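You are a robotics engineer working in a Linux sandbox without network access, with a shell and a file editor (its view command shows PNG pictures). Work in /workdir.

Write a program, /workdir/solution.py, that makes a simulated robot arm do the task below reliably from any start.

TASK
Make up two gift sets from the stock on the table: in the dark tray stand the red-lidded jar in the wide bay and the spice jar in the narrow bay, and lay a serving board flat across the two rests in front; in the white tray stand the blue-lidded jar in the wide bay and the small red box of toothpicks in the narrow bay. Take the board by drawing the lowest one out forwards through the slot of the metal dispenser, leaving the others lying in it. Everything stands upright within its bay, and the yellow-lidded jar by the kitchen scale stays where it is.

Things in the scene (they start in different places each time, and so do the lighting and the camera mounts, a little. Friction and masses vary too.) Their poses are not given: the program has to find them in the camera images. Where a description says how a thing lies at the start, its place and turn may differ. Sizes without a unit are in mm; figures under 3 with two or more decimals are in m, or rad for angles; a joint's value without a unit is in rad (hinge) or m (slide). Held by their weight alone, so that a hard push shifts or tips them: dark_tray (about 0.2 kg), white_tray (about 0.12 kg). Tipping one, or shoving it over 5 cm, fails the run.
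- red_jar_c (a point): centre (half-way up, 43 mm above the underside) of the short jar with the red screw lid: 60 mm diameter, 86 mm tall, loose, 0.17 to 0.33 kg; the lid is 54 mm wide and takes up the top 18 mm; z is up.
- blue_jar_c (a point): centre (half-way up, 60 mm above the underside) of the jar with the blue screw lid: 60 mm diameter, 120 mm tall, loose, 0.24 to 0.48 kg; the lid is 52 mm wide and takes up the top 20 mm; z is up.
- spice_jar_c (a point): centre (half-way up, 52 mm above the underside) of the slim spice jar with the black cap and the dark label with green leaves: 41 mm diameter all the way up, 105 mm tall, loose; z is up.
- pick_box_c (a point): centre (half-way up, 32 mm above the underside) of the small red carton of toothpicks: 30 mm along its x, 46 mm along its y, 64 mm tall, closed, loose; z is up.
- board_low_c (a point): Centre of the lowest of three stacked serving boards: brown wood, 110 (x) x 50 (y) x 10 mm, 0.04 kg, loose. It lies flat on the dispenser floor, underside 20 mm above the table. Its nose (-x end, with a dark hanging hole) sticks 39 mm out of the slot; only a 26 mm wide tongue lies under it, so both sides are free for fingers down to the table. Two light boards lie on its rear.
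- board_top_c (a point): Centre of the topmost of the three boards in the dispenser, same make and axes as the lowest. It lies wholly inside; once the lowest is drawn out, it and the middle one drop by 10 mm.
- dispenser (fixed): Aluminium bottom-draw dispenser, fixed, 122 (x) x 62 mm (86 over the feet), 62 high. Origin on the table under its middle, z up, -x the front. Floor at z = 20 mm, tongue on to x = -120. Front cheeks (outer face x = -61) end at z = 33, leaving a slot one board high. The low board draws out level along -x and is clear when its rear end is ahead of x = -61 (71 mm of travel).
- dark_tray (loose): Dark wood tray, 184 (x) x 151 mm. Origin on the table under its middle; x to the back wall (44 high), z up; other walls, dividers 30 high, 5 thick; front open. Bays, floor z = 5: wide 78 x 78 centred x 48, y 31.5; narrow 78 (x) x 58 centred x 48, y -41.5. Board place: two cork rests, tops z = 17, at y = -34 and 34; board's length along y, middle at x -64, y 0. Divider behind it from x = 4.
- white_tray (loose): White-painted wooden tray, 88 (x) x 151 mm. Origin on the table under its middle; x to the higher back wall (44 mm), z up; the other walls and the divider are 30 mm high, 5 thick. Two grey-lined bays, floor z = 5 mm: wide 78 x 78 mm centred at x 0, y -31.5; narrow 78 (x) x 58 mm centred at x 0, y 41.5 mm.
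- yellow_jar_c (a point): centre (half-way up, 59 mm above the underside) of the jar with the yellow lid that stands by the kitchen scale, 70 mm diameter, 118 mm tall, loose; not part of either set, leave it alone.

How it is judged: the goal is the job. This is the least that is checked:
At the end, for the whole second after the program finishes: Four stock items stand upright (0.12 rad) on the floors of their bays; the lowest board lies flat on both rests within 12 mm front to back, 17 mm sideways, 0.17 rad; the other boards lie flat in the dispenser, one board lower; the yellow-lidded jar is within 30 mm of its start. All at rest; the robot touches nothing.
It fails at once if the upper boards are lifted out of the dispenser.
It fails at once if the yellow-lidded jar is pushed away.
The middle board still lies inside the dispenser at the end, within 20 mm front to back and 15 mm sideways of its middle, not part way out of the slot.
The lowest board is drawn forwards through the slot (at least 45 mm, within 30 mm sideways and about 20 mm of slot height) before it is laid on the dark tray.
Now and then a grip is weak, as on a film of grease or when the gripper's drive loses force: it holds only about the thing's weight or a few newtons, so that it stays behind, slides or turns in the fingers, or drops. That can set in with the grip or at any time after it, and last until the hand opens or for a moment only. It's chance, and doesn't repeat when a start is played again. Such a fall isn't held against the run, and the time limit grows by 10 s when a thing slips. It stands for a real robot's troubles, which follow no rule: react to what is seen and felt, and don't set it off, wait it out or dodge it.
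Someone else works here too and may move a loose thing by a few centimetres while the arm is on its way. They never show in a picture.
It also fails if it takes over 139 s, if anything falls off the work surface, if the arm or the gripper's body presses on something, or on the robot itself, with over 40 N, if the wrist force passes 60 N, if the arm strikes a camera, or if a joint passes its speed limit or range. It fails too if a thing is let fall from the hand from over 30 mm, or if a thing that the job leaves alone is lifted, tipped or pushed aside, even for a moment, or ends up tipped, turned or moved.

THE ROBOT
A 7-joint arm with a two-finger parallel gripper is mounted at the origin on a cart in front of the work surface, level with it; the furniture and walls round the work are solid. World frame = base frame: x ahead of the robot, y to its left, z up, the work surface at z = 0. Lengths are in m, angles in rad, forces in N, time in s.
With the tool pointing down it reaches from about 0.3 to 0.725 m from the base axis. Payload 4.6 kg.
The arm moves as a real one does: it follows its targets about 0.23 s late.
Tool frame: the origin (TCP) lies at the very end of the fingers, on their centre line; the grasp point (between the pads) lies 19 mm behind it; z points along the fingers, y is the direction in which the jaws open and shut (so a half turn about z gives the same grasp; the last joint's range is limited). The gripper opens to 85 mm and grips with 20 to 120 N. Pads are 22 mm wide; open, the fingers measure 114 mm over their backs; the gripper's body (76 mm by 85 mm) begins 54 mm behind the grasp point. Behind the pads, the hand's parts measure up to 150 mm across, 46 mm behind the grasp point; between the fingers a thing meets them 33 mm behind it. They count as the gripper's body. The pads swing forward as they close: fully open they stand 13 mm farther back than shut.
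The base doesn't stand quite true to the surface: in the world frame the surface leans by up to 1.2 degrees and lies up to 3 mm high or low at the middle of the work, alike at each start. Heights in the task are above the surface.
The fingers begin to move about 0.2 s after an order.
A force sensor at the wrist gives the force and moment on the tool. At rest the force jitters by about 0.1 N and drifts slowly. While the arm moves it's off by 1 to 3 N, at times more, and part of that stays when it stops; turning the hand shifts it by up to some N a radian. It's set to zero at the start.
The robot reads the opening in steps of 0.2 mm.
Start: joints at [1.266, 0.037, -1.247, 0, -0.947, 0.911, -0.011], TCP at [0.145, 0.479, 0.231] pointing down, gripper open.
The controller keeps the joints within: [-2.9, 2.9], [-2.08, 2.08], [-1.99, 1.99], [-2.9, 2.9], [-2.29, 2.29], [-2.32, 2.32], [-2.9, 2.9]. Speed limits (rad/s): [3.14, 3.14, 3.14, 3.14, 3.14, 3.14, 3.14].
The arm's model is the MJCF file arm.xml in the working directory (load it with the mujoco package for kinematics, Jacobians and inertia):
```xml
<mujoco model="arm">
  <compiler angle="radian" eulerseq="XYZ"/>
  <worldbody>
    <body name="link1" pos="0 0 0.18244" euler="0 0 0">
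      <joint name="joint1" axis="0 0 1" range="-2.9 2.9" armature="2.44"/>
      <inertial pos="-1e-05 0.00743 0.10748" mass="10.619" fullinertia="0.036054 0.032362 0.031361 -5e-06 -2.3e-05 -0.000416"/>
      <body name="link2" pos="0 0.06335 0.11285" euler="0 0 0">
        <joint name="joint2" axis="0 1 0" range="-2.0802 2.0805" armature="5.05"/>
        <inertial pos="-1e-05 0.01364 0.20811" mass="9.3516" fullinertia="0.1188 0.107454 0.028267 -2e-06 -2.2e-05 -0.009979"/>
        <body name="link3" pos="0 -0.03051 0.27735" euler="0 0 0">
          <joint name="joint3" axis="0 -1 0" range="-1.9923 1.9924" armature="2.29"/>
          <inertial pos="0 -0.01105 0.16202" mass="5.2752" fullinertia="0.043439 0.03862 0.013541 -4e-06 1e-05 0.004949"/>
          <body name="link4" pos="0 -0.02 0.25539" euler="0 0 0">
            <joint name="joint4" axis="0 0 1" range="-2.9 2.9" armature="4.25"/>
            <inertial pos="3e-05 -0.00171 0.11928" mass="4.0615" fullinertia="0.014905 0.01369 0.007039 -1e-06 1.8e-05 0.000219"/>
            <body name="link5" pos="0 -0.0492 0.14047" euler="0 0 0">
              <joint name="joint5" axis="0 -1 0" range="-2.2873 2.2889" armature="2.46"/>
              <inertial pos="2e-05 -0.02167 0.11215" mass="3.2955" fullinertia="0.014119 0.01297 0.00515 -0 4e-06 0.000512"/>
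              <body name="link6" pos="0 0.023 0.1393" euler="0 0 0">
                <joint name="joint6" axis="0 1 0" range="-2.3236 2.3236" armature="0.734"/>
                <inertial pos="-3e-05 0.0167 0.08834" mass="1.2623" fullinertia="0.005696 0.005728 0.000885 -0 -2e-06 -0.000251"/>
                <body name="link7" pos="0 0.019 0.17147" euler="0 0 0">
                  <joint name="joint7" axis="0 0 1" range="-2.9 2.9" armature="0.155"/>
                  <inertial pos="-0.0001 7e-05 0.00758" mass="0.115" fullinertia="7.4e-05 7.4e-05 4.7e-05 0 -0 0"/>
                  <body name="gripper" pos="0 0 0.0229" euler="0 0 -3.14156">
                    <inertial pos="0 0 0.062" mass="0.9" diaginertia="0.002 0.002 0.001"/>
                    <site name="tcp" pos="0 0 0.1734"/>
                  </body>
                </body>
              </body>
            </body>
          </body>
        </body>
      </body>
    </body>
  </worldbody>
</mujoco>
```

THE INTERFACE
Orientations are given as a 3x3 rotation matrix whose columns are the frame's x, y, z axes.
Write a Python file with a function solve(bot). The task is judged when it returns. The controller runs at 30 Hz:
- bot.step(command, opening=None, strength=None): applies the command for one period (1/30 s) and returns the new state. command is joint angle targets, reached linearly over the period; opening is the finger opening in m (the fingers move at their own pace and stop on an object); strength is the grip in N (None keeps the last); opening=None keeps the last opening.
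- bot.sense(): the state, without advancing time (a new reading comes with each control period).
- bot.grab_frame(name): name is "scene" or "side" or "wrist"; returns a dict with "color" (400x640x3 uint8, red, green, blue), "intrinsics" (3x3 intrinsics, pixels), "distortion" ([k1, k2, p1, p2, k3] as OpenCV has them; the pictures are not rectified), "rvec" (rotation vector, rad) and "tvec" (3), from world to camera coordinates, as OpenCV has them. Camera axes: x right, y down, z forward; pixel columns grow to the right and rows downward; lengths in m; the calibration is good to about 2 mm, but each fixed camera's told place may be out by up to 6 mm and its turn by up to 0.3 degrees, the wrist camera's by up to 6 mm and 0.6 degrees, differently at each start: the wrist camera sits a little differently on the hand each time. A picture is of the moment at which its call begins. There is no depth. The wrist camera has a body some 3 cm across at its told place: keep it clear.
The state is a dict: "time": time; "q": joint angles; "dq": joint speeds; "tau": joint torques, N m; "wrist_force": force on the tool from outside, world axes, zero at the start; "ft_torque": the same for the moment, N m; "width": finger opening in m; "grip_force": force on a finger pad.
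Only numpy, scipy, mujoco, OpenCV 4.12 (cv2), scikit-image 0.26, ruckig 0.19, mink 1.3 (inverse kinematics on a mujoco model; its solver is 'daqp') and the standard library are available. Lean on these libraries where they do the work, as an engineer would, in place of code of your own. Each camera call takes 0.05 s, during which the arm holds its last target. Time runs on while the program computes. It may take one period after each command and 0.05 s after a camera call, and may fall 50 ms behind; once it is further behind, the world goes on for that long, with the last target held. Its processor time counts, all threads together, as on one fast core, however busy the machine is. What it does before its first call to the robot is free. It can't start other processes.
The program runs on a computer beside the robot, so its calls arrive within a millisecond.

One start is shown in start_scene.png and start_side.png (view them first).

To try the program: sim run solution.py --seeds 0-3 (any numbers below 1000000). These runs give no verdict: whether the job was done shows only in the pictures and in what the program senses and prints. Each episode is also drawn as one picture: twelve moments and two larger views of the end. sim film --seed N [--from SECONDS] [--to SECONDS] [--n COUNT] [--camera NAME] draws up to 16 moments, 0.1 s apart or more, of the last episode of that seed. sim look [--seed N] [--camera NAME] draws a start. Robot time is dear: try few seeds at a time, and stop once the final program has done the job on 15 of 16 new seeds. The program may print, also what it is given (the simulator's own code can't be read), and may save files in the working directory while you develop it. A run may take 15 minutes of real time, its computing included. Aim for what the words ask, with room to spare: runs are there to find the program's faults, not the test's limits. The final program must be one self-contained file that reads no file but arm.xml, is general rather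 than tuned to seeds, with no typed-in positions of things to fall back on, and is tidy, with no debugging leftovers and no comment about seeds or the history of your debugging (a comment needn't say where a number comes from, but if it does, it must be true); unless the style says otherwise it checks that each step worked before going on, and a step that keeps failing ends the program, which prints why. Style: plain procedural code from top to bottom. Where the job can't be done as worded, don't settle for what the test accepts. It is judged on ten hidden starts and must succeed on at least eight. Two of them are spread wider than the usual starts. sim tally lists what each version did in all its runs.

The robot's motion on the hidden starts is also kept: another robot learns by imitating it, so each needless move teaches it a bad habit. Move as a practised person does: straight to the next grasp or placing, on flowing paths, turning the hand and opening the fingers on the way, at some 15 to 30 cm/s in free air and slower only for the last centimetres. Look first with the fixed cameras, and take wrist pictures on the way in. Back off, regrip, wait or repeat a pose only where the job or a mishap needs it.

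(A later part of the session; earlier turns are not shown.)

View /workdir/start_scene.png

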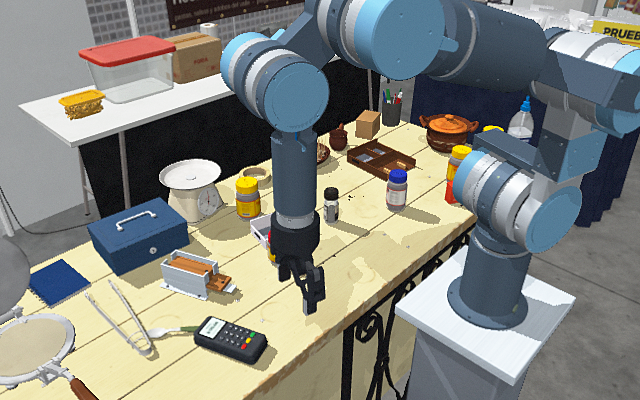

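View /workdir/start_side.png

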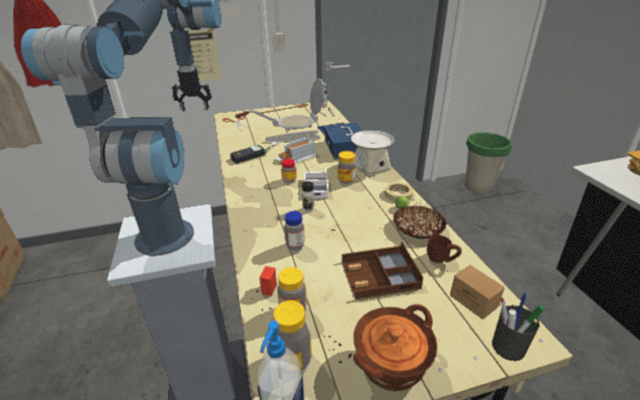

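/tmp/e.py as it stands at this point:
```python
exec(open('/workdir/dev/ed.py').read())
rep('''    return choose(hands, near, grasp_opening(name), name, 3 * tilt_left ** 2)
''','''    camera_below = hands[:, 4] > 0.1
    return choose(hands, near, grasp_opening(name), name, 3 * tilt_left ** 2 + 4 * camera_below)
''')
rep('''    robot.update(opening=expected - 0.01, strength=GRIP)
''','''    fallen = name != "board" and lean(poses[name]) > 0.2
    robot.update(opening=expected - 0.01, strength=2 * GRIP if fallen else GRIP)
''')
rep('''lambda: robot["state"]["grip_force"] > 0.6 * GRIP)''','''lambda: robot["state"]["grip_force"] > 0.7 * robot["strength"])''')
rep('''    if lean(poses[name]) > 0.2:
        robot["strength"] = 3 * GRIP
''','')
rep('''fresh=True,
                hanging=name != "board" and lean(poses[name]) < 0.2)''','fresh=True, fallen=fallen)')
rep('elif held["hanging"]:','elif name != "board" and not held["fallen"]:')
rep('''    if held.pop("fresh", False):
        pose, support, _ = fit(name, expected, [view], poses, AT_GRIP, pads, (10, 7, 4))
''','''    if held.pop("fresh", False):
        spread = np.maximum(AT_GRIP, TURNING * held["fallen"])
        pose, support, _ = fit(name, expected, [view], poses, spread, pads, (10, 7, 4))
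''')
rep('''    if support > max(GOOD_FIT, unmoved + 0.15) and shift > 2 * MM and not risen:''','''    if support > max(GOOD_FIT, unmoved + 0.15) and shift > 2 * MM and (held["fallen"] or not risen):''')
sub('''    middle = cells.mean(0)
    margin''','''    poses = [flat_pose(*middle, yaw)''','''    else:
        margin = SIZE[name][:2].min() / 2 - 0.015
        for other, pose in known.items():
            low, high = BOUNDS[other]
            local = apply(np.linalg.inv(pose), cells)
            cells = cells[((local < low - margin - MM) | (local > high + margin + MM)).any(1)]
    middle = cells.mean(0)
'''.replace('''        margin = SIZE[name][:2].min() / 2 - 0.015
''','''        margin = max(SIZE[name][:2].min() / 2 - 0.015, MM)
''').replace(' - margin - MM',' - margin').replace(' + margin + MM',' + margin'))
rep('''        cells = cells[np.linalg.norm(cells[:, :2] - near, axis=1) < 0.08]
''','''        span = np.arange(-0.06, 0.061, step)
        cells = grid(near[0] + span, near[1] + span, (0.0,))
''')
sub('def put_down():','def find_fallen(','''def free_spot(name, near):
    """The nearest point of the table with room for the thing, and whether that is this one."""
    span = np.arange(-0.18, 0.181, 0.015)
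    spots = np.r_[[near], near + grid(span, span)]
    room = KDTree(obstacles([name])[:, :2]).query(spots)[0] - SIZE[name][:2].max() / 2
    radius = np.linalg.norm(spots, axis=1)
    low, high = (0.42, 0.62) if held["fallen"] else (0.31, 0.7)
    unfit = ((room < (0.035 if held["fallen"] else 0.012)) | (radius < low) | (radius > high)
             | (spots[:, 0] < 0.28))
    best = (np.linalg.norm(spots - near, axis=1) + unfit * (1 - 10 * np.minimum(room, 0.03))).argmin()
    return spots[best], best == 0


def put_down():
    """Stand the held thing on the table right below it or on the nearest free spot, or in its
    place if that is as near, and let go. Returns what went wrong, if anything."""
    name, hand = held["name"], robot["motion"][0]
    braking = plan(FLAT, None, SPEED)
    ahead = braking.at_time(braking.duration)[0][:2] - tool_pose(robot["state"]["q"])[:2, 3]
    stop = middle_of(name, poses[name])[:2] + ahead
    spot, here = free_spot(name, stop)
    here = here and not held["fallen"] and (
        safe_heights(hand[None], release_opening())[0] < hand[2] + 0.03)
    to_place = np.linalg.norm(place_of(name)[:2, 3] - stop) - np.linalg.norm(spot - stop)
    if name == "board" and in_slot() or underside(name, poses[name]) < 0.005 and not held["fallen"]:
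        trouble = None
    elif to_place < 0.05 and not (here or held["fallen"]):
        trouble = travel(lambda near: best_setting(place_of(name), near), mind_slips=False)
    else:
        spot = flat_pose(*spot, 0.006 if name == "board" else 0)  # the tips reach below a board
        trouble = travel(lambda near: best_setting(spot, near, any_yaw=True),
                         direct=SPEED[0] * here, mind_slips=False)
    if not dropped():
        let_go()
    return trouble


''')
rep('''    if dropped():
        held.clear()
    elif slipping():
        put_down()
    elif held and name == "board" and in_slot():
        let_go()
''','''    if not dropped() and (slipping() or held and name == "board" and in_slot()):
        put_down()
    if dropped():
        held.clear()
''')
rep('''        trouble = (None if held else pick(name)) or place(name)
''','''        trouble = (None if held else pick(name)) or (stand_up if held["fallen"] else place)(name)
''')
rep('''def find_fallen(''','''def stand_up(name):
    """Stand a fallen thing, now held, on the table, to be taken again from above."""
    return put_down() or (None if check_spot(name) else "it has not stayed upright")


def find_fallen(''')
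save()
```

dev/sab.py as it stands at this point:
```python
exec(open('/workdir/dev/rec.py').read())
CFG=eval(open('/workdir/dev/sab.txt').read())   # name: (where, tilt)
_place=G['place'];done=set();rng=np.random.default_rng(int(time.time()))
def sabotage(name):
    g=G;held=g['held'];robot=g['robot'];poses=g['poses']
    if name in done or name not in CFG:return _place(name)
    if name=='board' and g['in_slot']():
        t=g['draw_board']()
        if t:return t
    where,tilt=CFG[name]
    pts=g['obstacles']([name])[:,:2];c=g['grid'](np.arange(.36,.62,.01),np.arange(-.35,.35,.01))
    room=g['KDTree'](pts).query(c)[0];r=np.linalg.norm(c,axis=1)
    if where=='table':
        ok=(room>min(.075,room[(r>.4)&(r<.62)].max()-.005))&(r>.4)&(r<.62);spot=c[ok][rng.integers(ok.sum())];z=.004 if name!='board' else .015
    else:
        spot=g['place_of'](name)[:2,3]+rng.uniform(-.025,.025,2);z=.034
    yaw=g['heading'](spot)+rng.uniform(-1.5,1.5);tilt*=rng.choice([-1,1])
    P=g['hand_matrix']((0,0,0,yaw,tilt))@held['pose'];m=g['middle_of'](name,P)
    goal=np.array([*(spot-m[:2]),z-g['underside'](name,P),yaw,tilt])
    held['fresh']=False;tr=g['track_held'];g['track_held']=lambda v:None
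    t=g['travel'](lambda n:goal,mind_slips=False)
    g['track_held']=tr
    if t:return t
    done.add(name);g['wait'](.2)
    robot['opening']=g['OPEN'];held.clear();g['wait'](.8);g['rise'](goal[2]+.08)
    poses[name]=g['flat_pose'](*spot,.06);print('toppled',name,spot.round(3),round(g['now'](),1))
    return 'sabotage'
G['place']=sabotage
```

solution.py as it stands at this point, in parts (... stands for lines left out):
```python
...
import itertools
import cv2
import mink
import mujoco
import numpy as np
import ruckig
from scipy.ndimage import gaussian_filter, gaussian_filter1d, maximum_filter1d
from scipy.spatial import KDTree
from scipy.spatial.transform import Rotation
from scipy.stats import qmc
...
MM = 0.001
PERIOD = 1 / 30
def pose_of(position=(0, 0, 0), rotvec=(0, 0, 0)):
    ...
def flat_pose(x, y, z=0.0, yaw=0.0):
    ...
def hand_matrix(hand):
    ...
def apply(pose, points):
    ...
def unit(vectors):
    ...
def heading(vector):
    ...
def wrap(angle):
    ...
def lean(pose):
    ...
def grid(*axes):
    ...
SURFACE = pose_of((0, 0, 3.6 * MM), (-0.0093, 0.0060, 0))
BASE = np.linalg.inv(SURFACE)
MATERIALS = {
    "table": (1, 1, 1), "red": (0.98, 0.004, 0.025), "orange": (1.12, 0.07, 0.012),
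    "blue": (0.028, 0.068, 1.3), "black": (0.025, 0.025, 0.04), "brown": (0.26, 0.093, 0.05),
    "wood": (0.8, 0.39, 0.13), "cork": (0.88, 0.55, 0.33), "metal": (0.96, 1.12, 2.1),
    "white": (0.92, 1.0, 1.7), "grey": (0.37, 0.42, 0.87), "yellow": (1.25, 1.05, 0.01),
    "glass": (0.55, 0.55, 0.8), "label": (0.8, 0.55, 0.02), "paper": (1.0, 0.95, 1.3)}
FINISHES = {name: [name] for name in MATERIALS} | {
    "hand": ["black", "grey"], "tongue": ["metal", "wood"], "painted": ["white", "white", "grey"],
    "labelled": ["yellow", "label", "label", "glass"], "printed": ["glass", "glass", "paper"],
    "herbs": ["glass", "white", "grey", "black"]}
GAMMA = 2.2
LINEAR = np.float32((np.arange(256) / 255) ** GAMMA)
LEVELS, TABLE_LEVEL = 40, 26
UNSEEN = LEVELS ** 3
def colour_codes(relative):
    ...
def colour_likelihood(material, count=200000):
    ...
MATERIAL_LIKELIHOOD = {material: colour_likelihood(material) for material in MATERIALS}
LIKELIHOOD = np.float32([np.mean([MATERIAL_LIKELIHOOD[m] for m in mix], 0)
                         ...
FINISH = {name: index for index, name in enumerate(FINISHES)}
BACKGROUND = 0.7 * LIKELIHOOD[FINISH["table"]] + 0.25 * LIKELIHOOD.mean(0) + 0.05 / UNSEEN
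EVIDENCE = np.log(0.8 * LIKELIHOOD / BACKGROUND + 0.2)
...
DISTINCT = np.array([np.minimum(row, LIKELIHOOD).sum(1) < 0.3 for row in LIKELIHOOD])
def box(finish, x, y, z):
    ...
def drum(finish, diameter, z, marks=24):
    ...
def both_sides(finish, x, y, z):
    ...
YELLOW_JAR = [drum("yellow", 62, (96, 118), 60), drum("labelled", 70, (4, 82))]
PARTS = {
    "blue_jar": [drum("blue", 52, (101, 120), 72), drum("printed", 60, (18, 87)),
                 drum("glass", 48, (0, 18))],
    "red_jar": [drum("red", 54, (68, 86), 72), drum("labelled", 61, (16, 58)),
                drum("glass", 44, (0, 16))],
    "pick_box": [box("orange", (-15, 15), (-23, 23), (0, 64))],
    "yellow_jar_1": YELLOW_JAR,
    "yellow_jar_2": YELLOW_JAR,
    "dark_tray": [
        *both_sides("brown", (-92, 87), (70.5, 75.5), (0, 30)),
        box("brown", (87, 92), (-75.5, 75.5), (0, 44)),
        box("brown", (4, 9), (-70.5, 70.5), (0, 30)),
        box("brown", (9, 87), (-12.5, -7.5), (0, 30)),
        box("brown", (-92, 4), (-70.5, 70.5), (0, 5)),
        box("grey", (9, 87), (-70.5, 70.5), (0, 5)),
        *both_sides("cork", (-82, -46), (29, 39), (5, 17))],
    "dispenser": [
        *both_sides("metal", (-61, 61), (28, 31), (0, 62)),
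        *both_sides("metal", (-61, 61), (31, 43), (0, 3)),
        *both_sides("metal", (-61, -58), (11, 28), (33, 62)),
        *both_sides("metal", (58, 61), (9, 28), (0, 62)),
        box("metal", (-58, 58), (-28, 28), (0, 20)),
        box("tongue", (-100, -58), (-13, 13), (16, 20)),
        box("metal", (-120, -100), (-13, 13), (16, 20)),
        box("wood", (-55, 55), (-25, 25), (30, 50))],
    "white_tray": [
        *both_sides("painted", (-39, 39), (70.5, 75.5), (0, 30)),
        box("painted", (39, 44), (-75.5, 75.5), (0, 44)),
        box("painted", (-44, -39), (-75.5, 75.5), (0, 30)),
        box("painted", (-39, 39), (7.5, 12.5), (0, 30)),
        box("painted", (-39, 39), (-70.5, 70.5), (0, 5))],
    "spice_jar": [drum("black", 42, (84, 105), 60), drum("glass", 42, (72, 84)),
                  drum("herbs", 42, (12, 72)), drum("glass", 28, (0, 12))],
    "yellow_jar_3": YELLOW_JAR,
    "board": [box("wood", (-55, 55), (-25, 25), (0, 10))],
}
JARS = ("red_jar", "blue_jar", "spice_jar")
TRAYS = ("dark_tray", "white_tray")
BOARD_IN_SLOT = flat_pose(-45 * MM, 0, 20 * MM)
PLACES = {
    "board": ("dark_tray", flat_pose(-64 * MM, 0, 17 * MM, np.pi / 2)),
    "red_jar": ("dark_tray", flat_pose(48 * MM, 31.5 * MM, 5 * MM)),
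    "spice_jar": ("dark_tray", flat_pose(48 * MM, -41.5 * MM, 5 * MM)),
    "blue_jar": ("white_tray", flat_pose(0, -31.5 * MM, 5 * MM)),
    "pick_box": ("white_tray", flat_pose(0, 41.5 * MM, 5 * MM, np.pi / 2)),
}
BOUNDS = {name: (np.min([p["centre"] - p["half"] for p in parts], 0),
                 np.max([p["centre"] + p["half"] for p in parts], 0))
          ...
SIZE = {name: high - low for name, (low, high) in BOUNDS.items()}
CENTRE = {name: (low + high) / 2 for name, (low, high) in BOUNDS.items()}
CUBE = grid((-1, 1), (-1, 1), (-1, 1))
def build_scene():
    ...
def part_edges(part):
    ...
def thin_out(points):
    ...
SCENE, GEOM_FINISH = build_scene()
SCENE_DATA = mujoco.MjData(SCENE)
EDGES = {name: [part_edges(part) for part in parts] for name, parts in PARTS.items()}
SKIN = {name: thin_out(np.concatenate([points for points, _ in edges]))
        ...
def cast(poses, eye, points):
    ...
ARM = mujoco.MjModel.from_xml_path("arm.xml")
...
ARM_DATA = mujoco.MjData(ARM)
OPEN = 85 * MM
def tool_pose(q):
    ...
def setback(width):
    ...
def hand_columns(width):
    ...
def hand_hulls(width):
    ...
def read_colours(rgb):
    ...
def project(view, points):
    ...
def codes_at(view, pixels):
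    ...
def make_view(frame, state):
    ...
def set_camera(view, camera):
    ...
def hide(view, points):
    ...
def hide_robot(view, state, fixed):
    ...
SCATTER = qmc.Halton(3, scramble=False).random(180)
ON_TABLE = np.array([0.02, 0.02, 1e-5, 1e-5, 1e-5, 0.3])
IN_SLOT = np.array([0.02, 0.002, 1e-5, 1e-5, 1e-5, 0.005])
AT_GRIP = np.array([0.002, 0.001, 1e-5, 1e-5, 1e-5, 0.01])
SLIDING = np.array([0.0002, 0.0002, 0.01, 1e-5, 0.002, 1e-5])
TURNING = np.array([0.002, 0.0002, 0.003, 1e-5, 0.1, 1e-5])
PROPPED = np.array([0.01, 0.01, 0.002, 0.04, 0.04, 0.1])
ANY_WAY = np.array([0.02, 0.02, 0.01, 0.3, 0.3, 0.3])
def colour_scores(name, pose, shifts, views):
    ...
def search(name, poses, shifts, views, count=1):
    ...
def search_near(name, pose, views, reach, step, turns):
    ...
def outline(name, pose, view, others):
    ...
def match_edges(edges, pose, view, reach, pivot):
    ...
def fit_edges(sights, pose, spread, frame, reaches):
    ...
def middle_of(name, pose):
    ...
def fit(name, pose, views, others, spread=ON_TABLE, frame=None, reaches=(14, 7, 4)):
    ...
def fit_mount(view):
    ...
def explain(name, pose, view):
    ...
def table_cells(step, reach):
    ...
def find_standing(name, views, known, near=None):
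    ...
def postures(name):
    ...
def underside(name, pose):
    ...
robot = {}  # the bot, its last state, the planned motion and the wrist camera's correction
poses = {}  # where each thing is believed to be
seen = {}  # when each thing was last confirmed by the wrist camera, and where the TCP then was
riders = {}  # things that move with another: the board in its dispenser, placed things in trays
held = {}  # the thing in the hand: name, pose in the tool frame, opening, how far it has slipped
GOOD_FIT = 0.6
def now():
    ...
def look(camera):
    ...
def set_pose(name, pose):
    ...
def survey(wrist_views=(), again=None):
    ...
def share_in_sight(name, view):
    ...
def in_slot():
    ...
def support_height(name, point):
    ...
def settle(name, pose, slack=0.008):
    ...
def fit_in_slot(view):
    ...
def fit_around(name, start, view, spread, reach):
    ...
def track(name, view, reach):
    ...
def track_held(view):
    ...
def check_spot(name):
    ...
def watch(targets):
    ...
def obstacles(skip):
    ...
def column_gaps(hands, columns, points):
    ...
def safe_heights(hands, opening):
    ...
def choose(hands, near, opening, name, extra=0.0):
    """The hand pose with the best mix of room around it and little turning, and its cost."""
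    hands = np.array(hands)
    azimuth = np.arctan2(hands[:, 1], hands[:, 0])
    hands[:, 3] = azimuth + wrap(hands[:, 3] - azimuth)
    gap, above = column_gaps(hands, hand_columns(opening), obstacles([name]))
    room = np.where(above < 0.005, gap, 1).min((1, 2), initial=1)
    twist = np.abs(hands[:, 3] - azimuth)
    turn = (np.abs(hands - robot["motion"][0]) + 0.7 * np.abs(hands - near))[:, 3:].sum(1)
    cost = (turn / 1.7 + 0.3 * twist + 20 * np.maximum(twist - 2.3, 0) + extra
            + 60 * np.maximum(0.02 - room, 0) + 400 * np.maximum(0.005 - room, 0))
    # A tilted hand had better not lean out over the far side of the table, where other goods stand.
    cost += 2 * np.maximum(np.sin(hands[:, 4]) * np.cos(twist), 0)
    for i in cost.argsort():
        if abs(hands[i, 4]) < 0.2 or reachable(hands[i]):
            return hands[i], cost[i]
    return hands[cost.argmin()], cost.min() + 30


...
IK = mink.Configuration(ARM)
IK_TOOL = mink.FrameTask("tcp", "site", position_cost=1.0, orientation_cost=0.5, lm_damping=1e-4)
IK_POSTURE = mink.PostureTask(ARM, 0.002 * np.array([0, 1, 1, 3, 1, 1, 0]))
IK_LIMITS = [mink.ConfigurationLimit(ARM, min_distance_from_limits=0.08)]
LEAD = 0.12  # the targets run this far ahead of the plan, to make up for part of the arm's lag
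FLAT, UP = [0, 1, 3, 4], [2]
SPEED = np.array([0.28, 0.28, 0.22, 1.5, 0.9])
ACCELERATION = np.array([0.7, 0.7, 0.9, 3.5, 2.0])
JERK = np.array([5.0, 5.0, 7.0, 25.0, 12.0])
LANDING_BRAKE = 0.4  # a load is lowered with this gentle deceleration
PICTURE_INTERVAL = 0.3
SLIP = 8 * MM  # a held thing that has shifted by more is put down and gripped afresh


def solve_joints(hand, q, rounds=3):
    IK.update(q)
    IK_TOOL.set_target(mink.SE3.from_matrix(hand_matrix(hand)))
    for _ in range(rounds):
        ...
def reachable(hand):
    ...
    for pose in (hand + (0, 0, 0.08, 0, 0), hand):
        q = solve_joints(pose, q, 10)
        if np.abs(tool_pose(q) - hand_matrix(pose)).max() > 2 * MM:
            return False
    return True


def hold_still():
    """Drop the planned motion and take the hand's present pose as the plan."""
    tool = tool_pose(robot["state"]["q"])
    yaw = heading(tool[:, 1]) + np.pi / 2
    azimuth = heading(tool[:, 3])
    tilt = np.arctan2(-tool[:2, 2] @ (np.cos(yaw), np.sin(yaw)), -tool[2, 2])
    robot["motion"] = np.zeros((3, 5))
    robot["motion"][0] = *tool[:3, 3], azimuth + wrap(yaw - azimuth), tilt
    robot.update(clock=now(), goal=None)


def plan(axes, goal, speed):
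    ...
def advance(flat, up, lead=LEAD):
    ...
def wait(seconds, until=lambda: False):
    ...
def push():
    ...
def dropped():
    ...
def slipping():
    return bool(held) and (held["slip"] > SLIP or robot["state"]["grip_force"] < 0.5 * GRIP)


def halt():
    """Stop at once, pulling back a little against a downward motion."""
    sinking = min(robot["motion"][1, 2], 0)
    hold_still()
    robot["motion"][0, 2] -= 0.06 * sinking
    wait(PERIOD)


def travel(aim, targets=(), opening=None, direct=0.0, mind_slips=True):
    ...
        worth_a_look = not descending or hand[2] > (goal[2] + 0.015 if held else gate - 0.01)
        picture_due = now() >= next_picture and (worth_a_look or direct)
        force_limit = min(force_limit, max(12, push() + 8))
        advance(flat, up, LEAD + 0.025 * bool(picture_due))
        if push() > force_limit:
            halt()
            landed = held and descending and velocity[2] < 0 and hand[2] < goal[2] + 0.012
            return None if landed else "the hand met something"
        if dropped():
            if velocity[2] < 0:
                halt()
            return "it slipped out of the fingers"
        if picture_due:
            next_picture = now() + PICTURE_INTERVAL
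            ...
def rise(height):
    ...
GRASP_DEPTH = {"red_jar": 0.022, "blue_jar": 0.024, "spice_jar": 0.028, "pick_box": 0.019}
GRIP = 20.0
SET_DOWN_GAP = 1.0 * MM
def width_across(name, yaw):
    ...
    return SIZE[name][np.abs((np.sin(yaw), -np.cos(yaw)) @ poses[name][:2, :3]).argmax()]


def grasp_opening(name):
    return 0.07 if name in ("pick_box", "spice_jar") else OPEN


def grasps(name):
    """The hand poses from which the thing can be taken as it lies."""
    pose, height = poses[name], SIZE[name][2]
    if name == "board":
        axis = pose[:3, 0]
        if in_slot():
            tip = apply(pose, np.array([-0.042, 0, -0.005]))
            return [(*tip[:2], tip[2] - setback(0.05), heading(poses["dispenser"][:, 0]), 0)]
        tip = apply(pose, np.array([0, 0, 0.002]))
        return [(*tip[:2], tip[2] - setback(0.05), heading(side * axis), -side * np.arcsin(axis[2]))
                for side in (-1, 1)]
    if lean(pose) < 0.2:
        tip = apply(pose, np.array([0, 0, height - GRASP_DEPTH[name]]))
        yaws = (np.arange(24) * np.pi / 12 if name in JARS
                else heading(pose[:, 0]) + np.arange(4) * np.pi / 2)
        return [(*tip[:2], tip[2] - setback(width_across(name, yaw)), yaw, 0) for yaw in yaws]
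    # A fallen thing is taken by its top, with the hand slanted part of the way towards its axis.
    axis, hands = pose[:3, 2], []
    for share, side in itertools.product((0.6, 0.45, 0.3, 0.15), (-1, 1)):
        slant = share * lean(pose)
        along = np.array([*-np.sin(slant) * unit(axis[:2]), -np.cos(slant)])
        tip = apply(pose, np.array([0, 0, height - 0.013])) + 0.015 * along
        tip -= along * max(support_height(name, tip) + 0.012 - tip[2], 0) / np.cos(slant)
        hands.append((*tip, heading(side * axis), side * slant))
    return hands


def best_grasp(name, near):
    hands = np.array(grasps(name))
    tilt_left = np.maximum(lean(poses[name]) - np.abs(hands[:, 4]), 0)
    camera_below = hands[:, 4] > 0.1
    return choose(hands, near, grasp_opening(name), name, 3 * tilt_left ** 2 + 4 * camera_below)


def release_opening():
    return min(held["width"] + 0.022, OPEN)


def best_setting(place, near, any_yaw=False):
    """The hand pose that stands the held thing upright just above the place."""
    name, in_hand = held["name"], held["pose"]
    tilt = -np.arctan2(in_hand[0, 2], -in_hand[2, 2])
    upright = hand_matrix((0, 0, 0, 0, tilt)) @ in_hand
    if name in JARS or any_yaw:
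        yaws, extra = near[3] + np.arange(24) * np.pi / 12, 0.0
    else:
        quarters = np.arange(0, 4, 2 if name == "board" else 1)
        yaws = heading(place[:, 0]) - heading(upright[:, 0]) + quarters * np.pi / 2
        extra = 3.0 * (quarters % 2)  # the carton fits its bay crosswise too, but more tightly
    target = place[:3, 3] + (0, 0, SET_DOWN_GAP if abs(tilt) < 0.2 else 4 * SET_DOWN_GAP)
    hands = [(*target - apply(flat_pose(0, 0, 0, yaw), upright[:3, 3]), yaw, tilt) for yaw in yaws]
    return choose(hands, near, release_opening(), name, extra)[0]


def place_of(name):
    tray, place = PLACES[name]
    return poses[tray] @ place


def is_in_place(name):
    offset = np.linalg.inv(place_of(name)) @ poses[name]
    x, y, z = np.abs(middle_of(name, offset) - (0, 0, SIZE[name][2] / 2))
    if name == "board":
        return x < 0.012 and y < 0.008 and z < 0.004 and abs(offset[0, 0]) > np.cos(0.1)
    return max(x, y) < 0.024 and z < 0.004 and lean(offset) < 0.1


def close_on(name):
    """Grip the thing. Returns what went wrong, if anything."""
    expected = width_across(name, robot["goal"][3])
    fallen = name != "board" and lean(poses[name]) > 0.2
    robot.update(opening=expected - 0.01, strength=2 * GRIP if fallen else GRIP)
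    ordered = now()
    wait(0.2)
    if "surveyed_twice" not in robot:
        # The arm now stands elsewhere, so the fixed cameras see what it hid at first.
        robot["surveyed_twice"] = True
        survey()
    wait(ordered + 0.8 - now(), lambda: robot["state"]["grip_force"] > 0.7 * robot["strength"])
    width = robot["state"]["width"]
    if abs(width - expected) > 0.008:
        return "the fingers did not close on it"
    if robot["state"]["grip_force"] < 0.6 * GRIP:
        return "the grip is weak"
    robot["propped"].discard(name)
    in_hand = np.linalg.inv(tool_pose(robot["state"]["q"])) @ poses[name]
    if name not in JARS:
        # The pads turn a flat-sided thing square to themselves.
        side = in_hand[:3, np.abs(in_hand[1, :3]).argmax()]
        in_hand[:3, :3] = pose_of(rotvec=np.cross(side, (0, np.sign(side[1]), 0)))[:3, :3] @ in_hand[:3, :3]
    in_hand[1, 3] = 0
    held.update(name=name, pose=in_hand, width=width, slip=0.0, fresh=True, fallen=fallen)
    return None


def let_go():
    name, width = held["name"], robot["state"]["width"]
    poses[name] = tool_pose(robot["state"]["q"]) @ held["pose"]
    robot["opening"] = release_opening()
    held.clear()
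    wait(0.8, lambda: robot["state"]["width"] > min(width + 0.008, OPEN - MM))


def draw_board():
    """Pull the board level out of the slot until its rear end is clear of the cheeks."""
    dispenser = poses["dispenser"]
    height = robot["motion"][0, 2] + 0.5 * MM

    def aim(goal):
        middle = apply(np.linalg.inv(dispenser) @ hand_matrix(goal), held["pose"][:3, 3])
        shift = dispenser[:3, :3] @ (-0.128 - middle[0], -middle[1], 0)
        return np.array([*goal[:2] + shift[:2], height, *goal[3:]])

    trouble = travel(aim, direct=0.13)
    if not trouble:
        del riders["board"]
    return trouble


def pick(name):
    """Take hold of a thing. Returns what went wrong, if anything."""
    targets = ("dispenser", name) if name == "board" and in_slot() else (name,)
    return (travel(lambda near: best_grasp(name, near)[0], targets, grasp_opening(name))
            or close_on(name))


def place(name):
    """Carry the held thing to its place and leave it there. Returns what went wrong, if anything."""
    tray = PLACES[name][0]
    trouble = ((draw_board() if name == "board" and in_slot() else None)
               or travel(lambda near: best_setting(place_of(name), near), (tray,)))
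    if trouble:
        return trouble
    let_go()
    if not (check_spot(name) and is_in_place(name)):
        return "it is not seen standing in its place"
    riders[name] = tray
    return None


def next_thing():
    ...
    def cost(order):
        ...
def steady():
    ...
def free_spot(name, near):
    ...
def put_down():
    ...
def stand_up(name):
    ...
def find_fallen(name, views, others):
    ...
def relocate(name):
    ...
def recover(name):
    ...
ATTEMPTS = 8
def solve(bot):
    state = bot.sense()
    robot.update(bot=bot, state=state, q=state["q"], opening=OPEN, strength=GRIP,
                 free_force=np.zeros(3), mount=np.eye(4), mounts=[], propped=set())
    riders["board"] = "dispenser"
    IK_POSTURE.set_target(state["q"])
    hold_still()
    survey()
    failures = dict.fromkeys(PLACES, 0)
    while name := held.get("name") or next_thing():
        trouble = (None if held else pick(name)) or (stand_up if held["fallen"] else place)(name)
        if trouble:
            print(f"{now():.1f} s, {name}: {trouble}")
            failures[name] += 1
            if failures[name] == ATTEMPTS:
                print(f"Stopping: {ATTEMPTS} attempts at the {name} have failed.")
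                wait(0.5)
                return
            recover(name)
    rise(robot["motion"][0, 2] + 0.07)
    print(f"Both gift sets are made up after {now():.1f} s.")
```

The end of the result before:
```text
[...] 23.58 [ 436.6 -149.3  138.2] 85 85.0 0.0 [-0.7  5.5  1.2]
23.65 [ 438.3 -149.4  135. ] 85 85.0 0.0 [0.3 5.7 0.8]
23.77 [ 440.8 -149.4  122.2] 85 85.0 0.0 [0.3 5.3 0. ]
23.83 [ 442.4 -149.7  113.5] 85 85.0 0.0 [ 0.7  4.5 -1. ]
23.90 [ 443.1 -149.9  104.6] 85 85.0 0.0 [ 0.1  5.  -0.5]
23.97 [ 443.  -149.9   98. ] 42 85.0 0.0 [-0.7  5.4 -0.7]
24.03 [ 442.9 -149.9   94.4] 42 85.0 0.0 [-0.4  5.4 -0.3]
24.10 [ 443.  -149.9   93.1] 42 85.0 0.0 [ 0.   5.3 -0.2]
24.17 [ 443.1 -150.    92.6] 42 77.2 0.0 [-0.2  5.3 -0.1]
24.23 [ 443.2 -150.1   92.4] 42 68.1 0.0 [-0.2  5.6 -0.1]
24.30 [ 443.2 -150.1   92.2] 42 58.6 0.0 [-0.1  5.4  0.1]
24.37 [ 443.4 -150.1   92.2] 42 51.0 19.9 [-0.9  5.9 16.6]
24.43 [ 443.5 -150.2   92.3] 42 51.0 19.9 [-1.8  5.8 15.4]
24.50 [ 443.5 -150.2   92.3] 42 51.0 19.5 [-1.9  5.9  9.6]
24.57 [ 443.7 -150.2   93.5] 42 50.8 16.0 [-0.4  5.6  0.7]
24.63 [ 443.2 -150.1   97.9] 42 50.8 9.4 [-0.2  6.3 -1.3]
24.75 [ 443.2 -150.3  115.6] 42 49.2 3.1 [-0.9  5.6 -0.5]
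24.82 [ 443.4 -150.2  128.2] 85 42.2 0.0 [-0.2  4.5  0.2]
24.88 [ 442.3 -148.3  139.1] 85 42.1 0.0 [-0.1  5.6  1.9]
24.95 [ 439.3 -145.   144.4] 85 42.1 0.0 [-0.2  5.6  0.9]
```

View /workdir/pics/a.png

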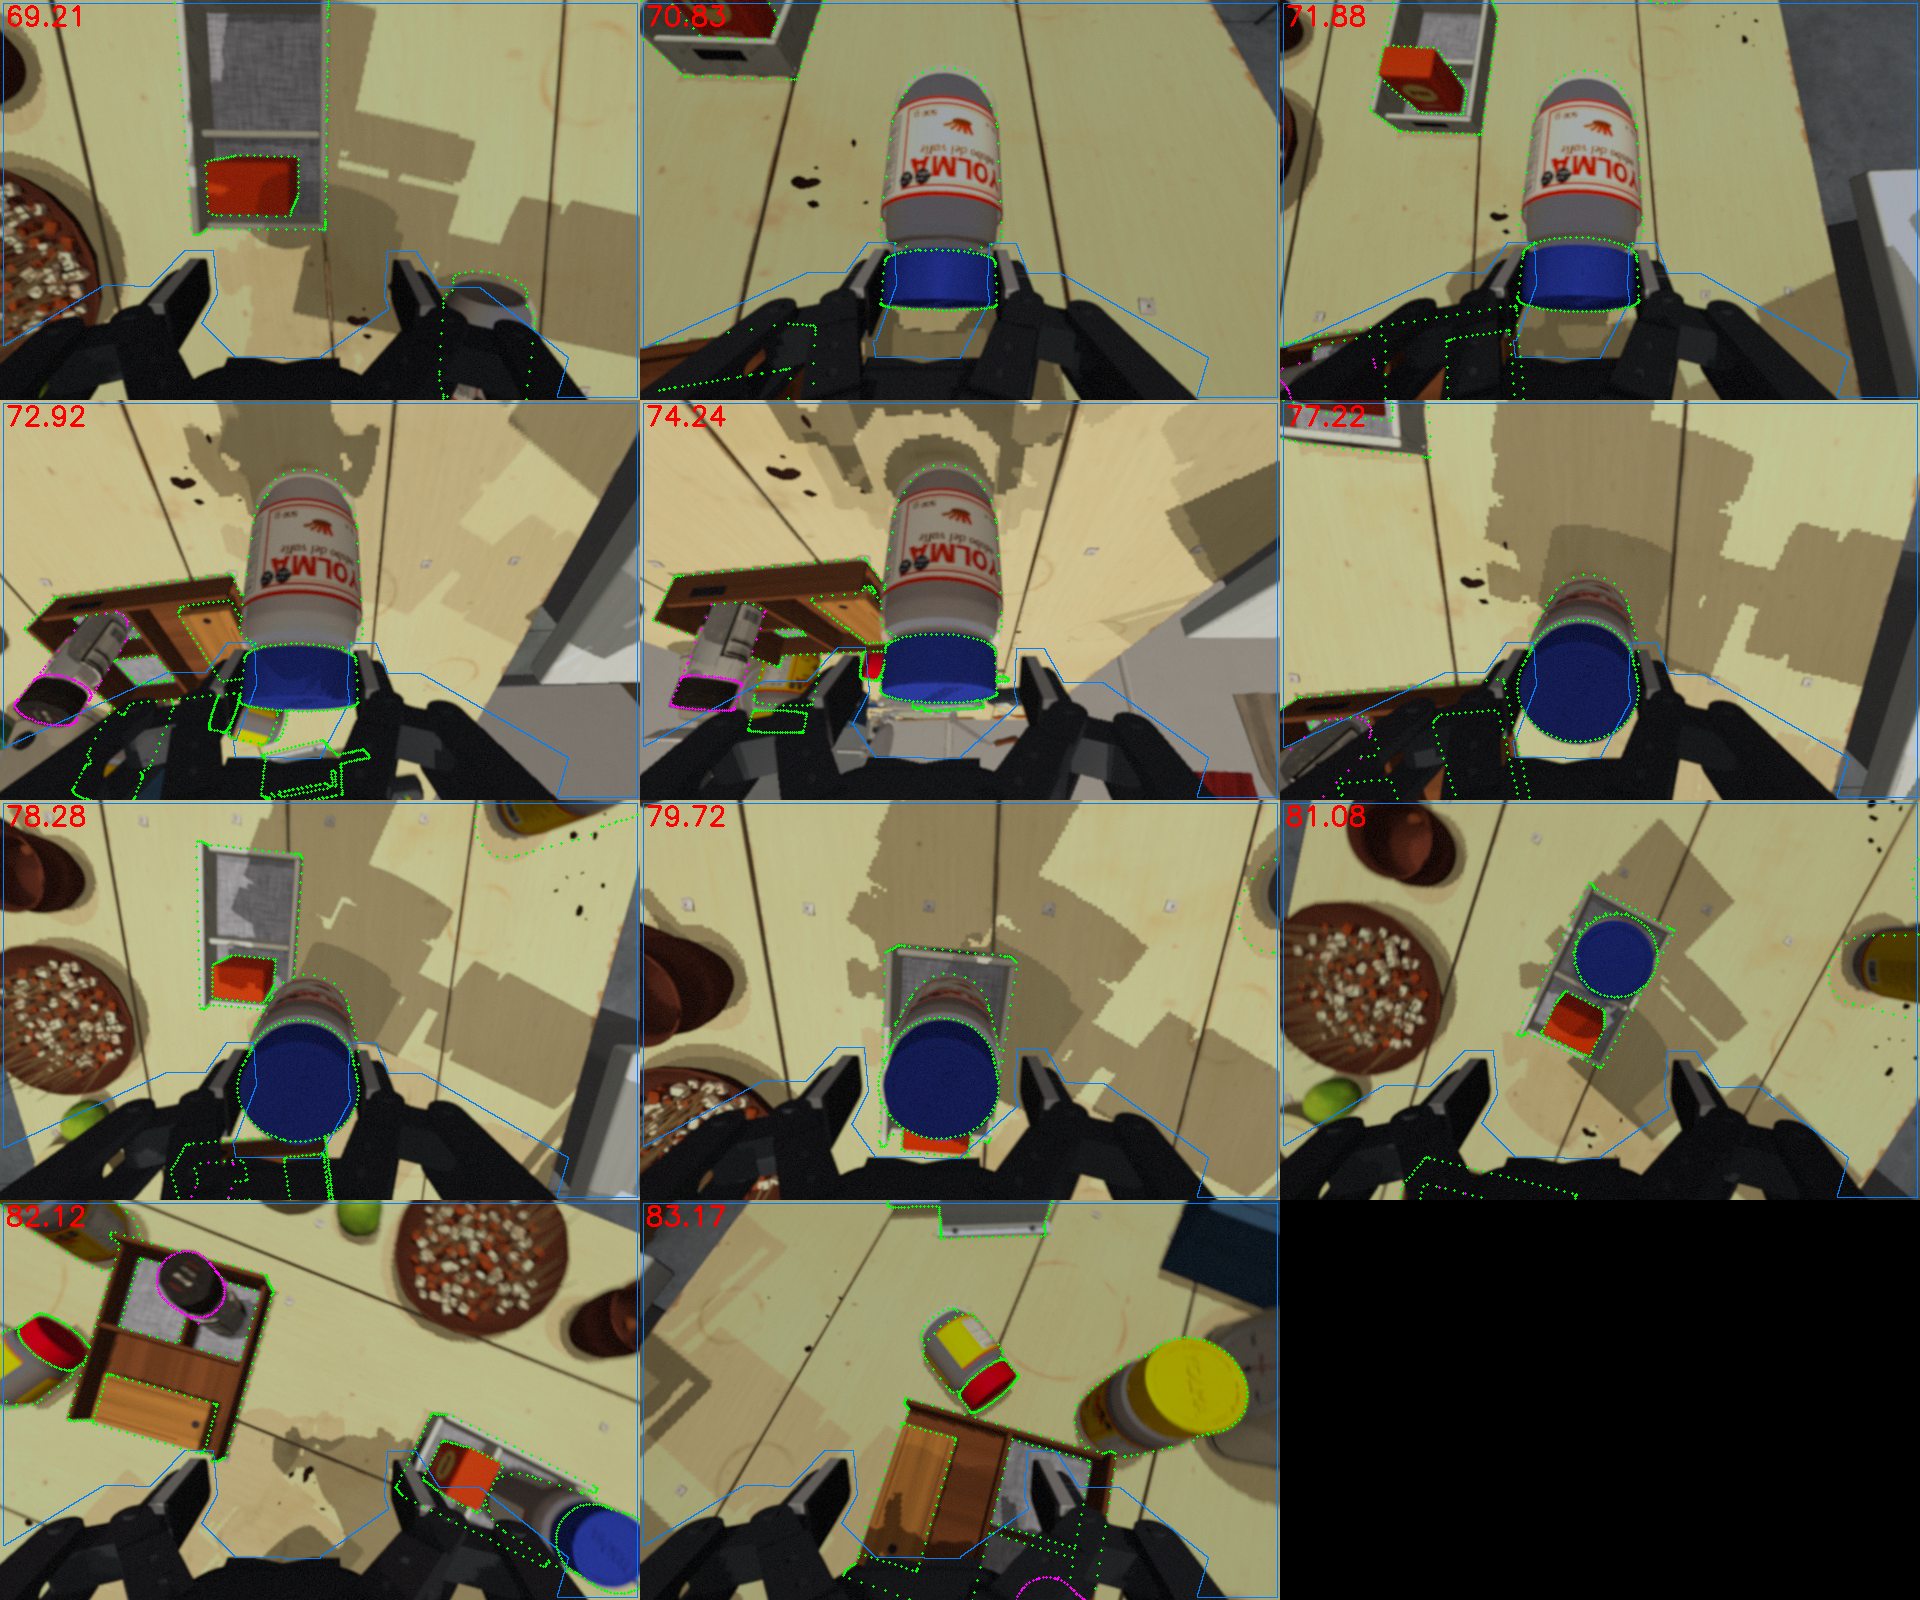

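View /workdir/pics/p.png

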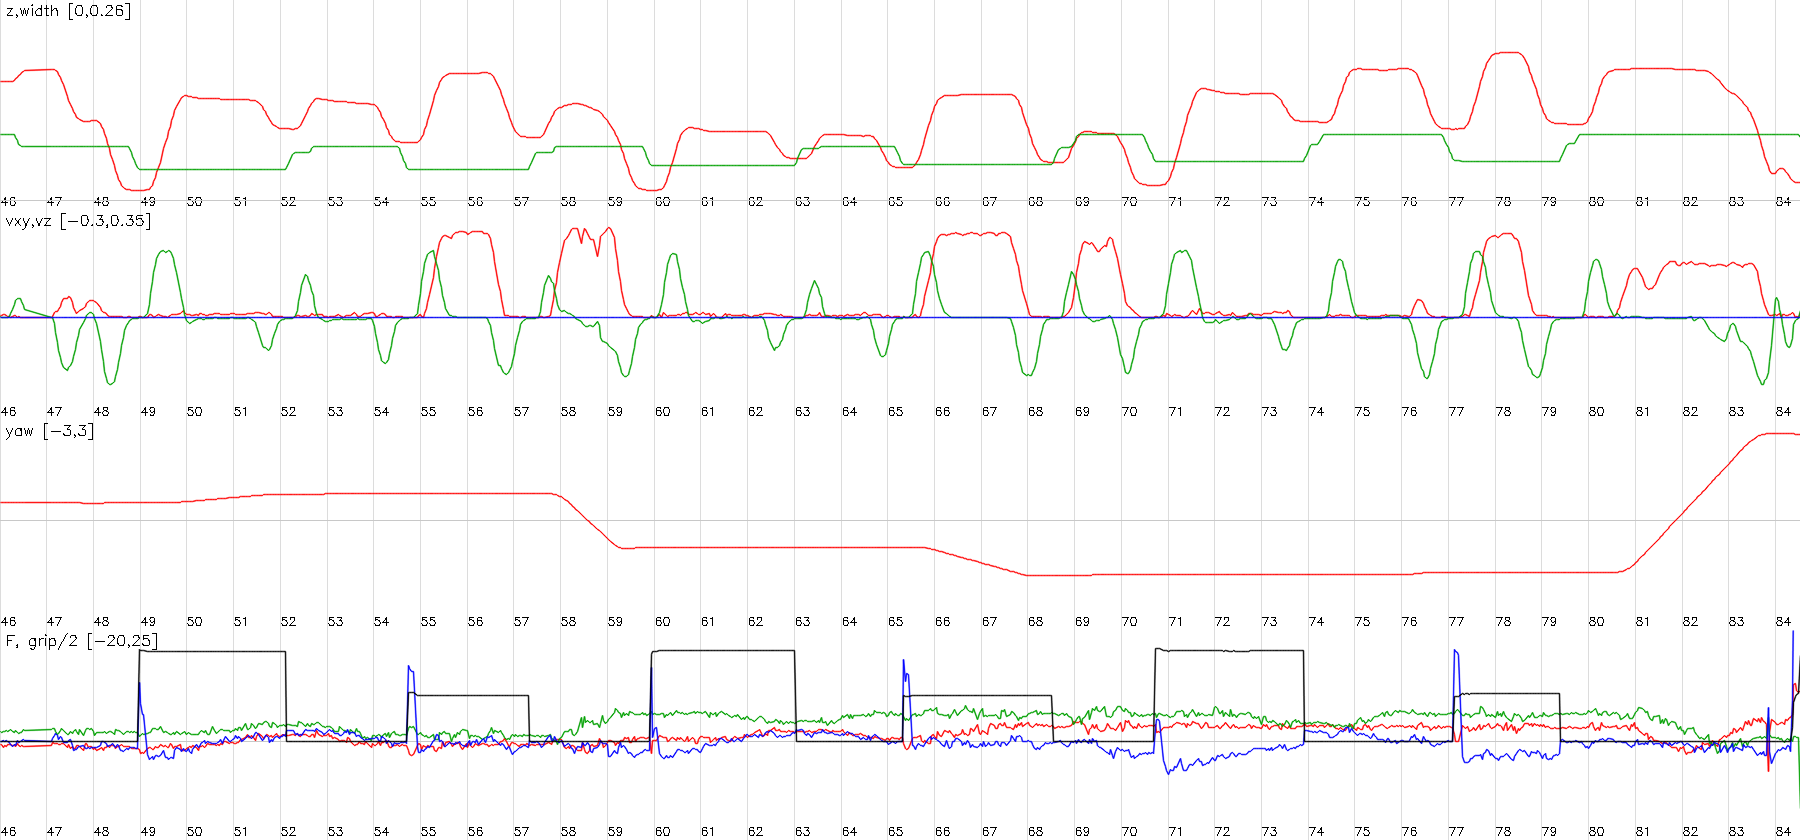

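```bash
cd /workdir && cat > /tmp/e.py <<'E'
exec(open('/workdir/dev/ed.py').read())
sub('''    # A fallen thing is taken''','def release_opening','''    # A fallen thing is taken by its top, with the hand slanted part of the way towards its axis,
    # or, where that is cramped, farther down and square on, to be moved clear first.
    axis, hands = pose[:3, 2], []
    ways = [(0.013, share * lean(pose)) for share in (0.6, 0.45, 0.3)]
    ways += [(share * height, lean(pose) - np.pi / 2) for share in (0.3, 0.5, 0.7)]
    for (depth, slant), side in itertools.product(ways, (-1, 1)):
        along = np.array([*-np.sin(slant) * unit(axis[:2]), -np.cos(slant)])
        tip = apply(pose, np.array([0, 0, height - depth])) + 0.015 * along
        tip -= along * max(support_height(name, tip) + 0.012 - tip[2], 0) / np.cos(slant)
        hands.append((*tip, heading(side * axis), side * slant))
    return hands


def best_grasp(name, near):
    hands = np.array(grasps(name))
    cost = np.zeros(len(hands))
    if is_fallen(name):
        square_on = np.array([abs(hand_matrix(hand)[:3, 2] @ poses[name][:3, 2]) for hand in hands]) < 0.1
        camera_below = hands[:, 4] > 0.1
        off_centre = np.linalg.norm(hands[:, :2] - middle_of(name, poses[name])[:2], axis=1)
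        tilt_left = lean(poses[name]) - np.abs(hands[:, 4])
        cost = np.where(square_on, 8 + 30 * off_centre, 3 * tilt_left ** 2) + 5 * camera_below
    for tried in robot["blocked"]:
        cost += 6 * ((np.linalg.norm(hands[:, :3] - tried[:3], axis=1) < 0.012)
                     & (np.abs(np.sin(hands[:, 3] - tried[3])) < 0.4))
    return choose(hands, near, grasp_opening(name), name, cost)


''')
rep('''def grasps(name):''','''def is_fallen(name):
    return name != "board" and lean(poses[name]) > 0.2


def grasps(name):''')
rep('''    if lean(pose) < 0.2:
        tip = apply''','''    if not is_fallen(name):
        tip = apply''')
rep('''+ 400 * np.maximum(0.005 - room, 0))''','''+ 400 * np.maximum(0.005 - room, 0)
            + 8 * (room < 0))''')
sub('def best_setting(','def place_of','''def best_setting(place, near, any_yaw=False):
    """The hand pose that stands the held thing upright just above the place. If the hand would
    have to be almost level for that, it lays the thing there with its top towards the robot."""
    name, in_hand = held["name"], held["pose"]
    tilt = -np.arctan2(in_hand[0, 2], -in_hand[2, 2])
    laying = held["fallen"] and abs(tilt) > 1.25
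    tilt -= laying * np.sign(tilt) * np.pi / 2
    pose = hand_matrix((0, 0, 0, 0, tilt)) @ in_hand
    if name in JARS or any_yaw:
        yaws = near[3] + np.arange(24) * np.pi / 12
        extra = laying * 3 * np.cos(yaws + heading(pose[:, 2]) - heading(place[:, 3]))
    else:
        quarters = np.arange(0, 4, 2 if name == "board" else 1)
        yaws = heading(place[:, 0]) - heading(pose[:, 0]) + quarters * np.pi / 2
        extra = 3.0 * (quarters % 2)  # the carton fits its bay crosswise too, but more tightly
    foot = np.array([*middle_of(name, pose)[:2], underside(name, pose)])
    target = place[:3, 3] + (0, 0, SET_DOWN_GAP * (4 if held["fallen"] or abs(tilt) > 0.2 else 1))
    hands = [(*target - apply(flat_pose(0, 0, 0, yaw), foot), yaw, tilt) for yaw in yaws]
    return choose(hands, near, release_opening(), name, extra)[0]


''')
sub('def close_on(name):','    robot["propped"].discard(name)','''def close_on(name):
    """Grip the thing. Returns what went wrong, if anything."""
    expected = width_across(name, robot["goal"][3])
    fallen = is_fallen(name)
    robot.update(opening=expected - 0.01, strength=2 * GRIP if fallen else GRIP)
    ordered, force_limit = now(), push() + 10
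    wait(0.2, lambda: push() > force_limit)
    if push() > force_limit:
        robot["opening"] = grasp_opening(name)
        halt()
        return BLOCKED
    if "surveyed_twice" not in robot:
        # The arm now stands elsewhere, so the fixed cameras see what it hid at first.
        robot["surveyed_twice"] = True
        survey()
    wait(ordered + 0.8 - now(),
         lambda: robot["state"]["grip_force"] > 0.7 * robot["strength"] or push() > 35)
    width = robot["state"]["width"]
    if abs(width - expected) > (0.012 if fallen else 0.008):
        robot["opening"] = grasp_opening(name)
        halt()
        return BLOCKED
    if robot["state"]["grip_force"] < WEAK_GRIP:
        return "the grip is weak"
''')
rep('''    hold_still()
    robot["motion"][0, 2] -= 0.06 * sinking
''','''    hold_still()
    robot["motion"][0, 2] += max(-0.06 * sinking, 3 * MM * (push() > 20))
''')
rep('''"""Stop at once, pulling back a little against a downward motion."""''','''"""Stop at once, pulling up a little against a downward motion or a hard push."""''')
rep('"the hand met something"','BLOCKED')
rep('''SLIP = 8 * MM''','''BLOCKED = "the hand met something"
WEAK_GRIP = 13.0
SLIP = 8 * MM''')
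rep('robot["state"]["grip_force"] < 0.5 * GRIP','robot["state"]["grip_force"] < WEAK_GRIP')
rep('''    return (travel(lambda near: best_grasp(name, near)[0], targets, grasp_opening(name))
            or close_on(name))
''','''    trouble = (travel(lambda near: best_grasp(name, near)[0], targets, grasp_opening(name))
               or close_on(name))
    if trouble == BLOCKED:
        robot["blocked"].append(best_grasp(name, robot["motion"][0])[0])
        rise(robot["motion"][0, 2] + 0.06)
    return trouble
''')
rep('propped=set()','propped=set(), blocked=[]')
rep('''def draw_board():''','''def leave(name):
    """Start lifting the open hand away. Returns whether the thing is seen to stay as it was put."""
    robot["goal"] = robot["motion"][0] + (0, 0, 0.07, 0, 0)
    for _ in range(2):
        wait(0.15)
        if check_spot(name):
            return True
    return False


def draw_board():''')
rep('if not (check_spot(name) and is_in_place(name)):','if not (leave(name) and is_in_place(name)):')
rep('''    """Stand a fallen thing, now held, on the table, to be taken again from above."""
    return put_down() or (None if check_spot(name) else "it has not stayed upright")''','''    """Stand or lay a fallen thing, now held, on the open table, to be taken afresh."""
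    return put_down() or (None if leave(name) else "it has not stayed as it was put")''')
rep('''    rise(robot["motion"][0, 2] + 0.07)
    print''','''    rise(robot["goal"][2] if robot["goal"] is not None else 0.17)
    print''')
save()
E
python /tmp/e.py; echo "dict(board=('tray',0),red_jar=('tray',.75),blue_jar=('tray',.65),spice_jar=('tray',.6),pick_box=('tray',.7))" > dev/sab.txt; sed -i "s/uniform(-.025,.025,2);z=.034/uniform(-.025,.025,2)-.015*poses[g['PLACES'][name][0]][:2,0];z=.033/" dev/sab.py; sim run dev/sab.py --seeds 5
```

```text
seed 5: stopped at 55.77 s: the force at the wrist passed 60 N (55.77 s, 2.37 s of it while the program computed)
  peaks (forces smoothed over 0.04 s; joint_speed as a share of its limit): {'wrist_N': 63.25, 'joint_speed': 0.91}
  printed:
    6.8 s, board: the hand met something
    toppled board [ 0.484 -0.119] 11.5
    11.5 s, board: sabotage
    toppled blue_jar [0.547 0.088] 22.8
    22.8 s, blue_jar: sabotage
    toppled pick_box [0.588 0.175] 29.8
    29.8 s, pick_box: sabotage
    toppled red_jar [ 0.597 -0.127] 37.7
    37.7 s, red_jar: sabotage
    toppled spice_jar [ 0.572 -0.177] 53.7
    53.7 s, spice_jar: sabotage
    key 8520
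seed 5 drawn, picture: /workdir/pics/film_48_5.png
1 run
```

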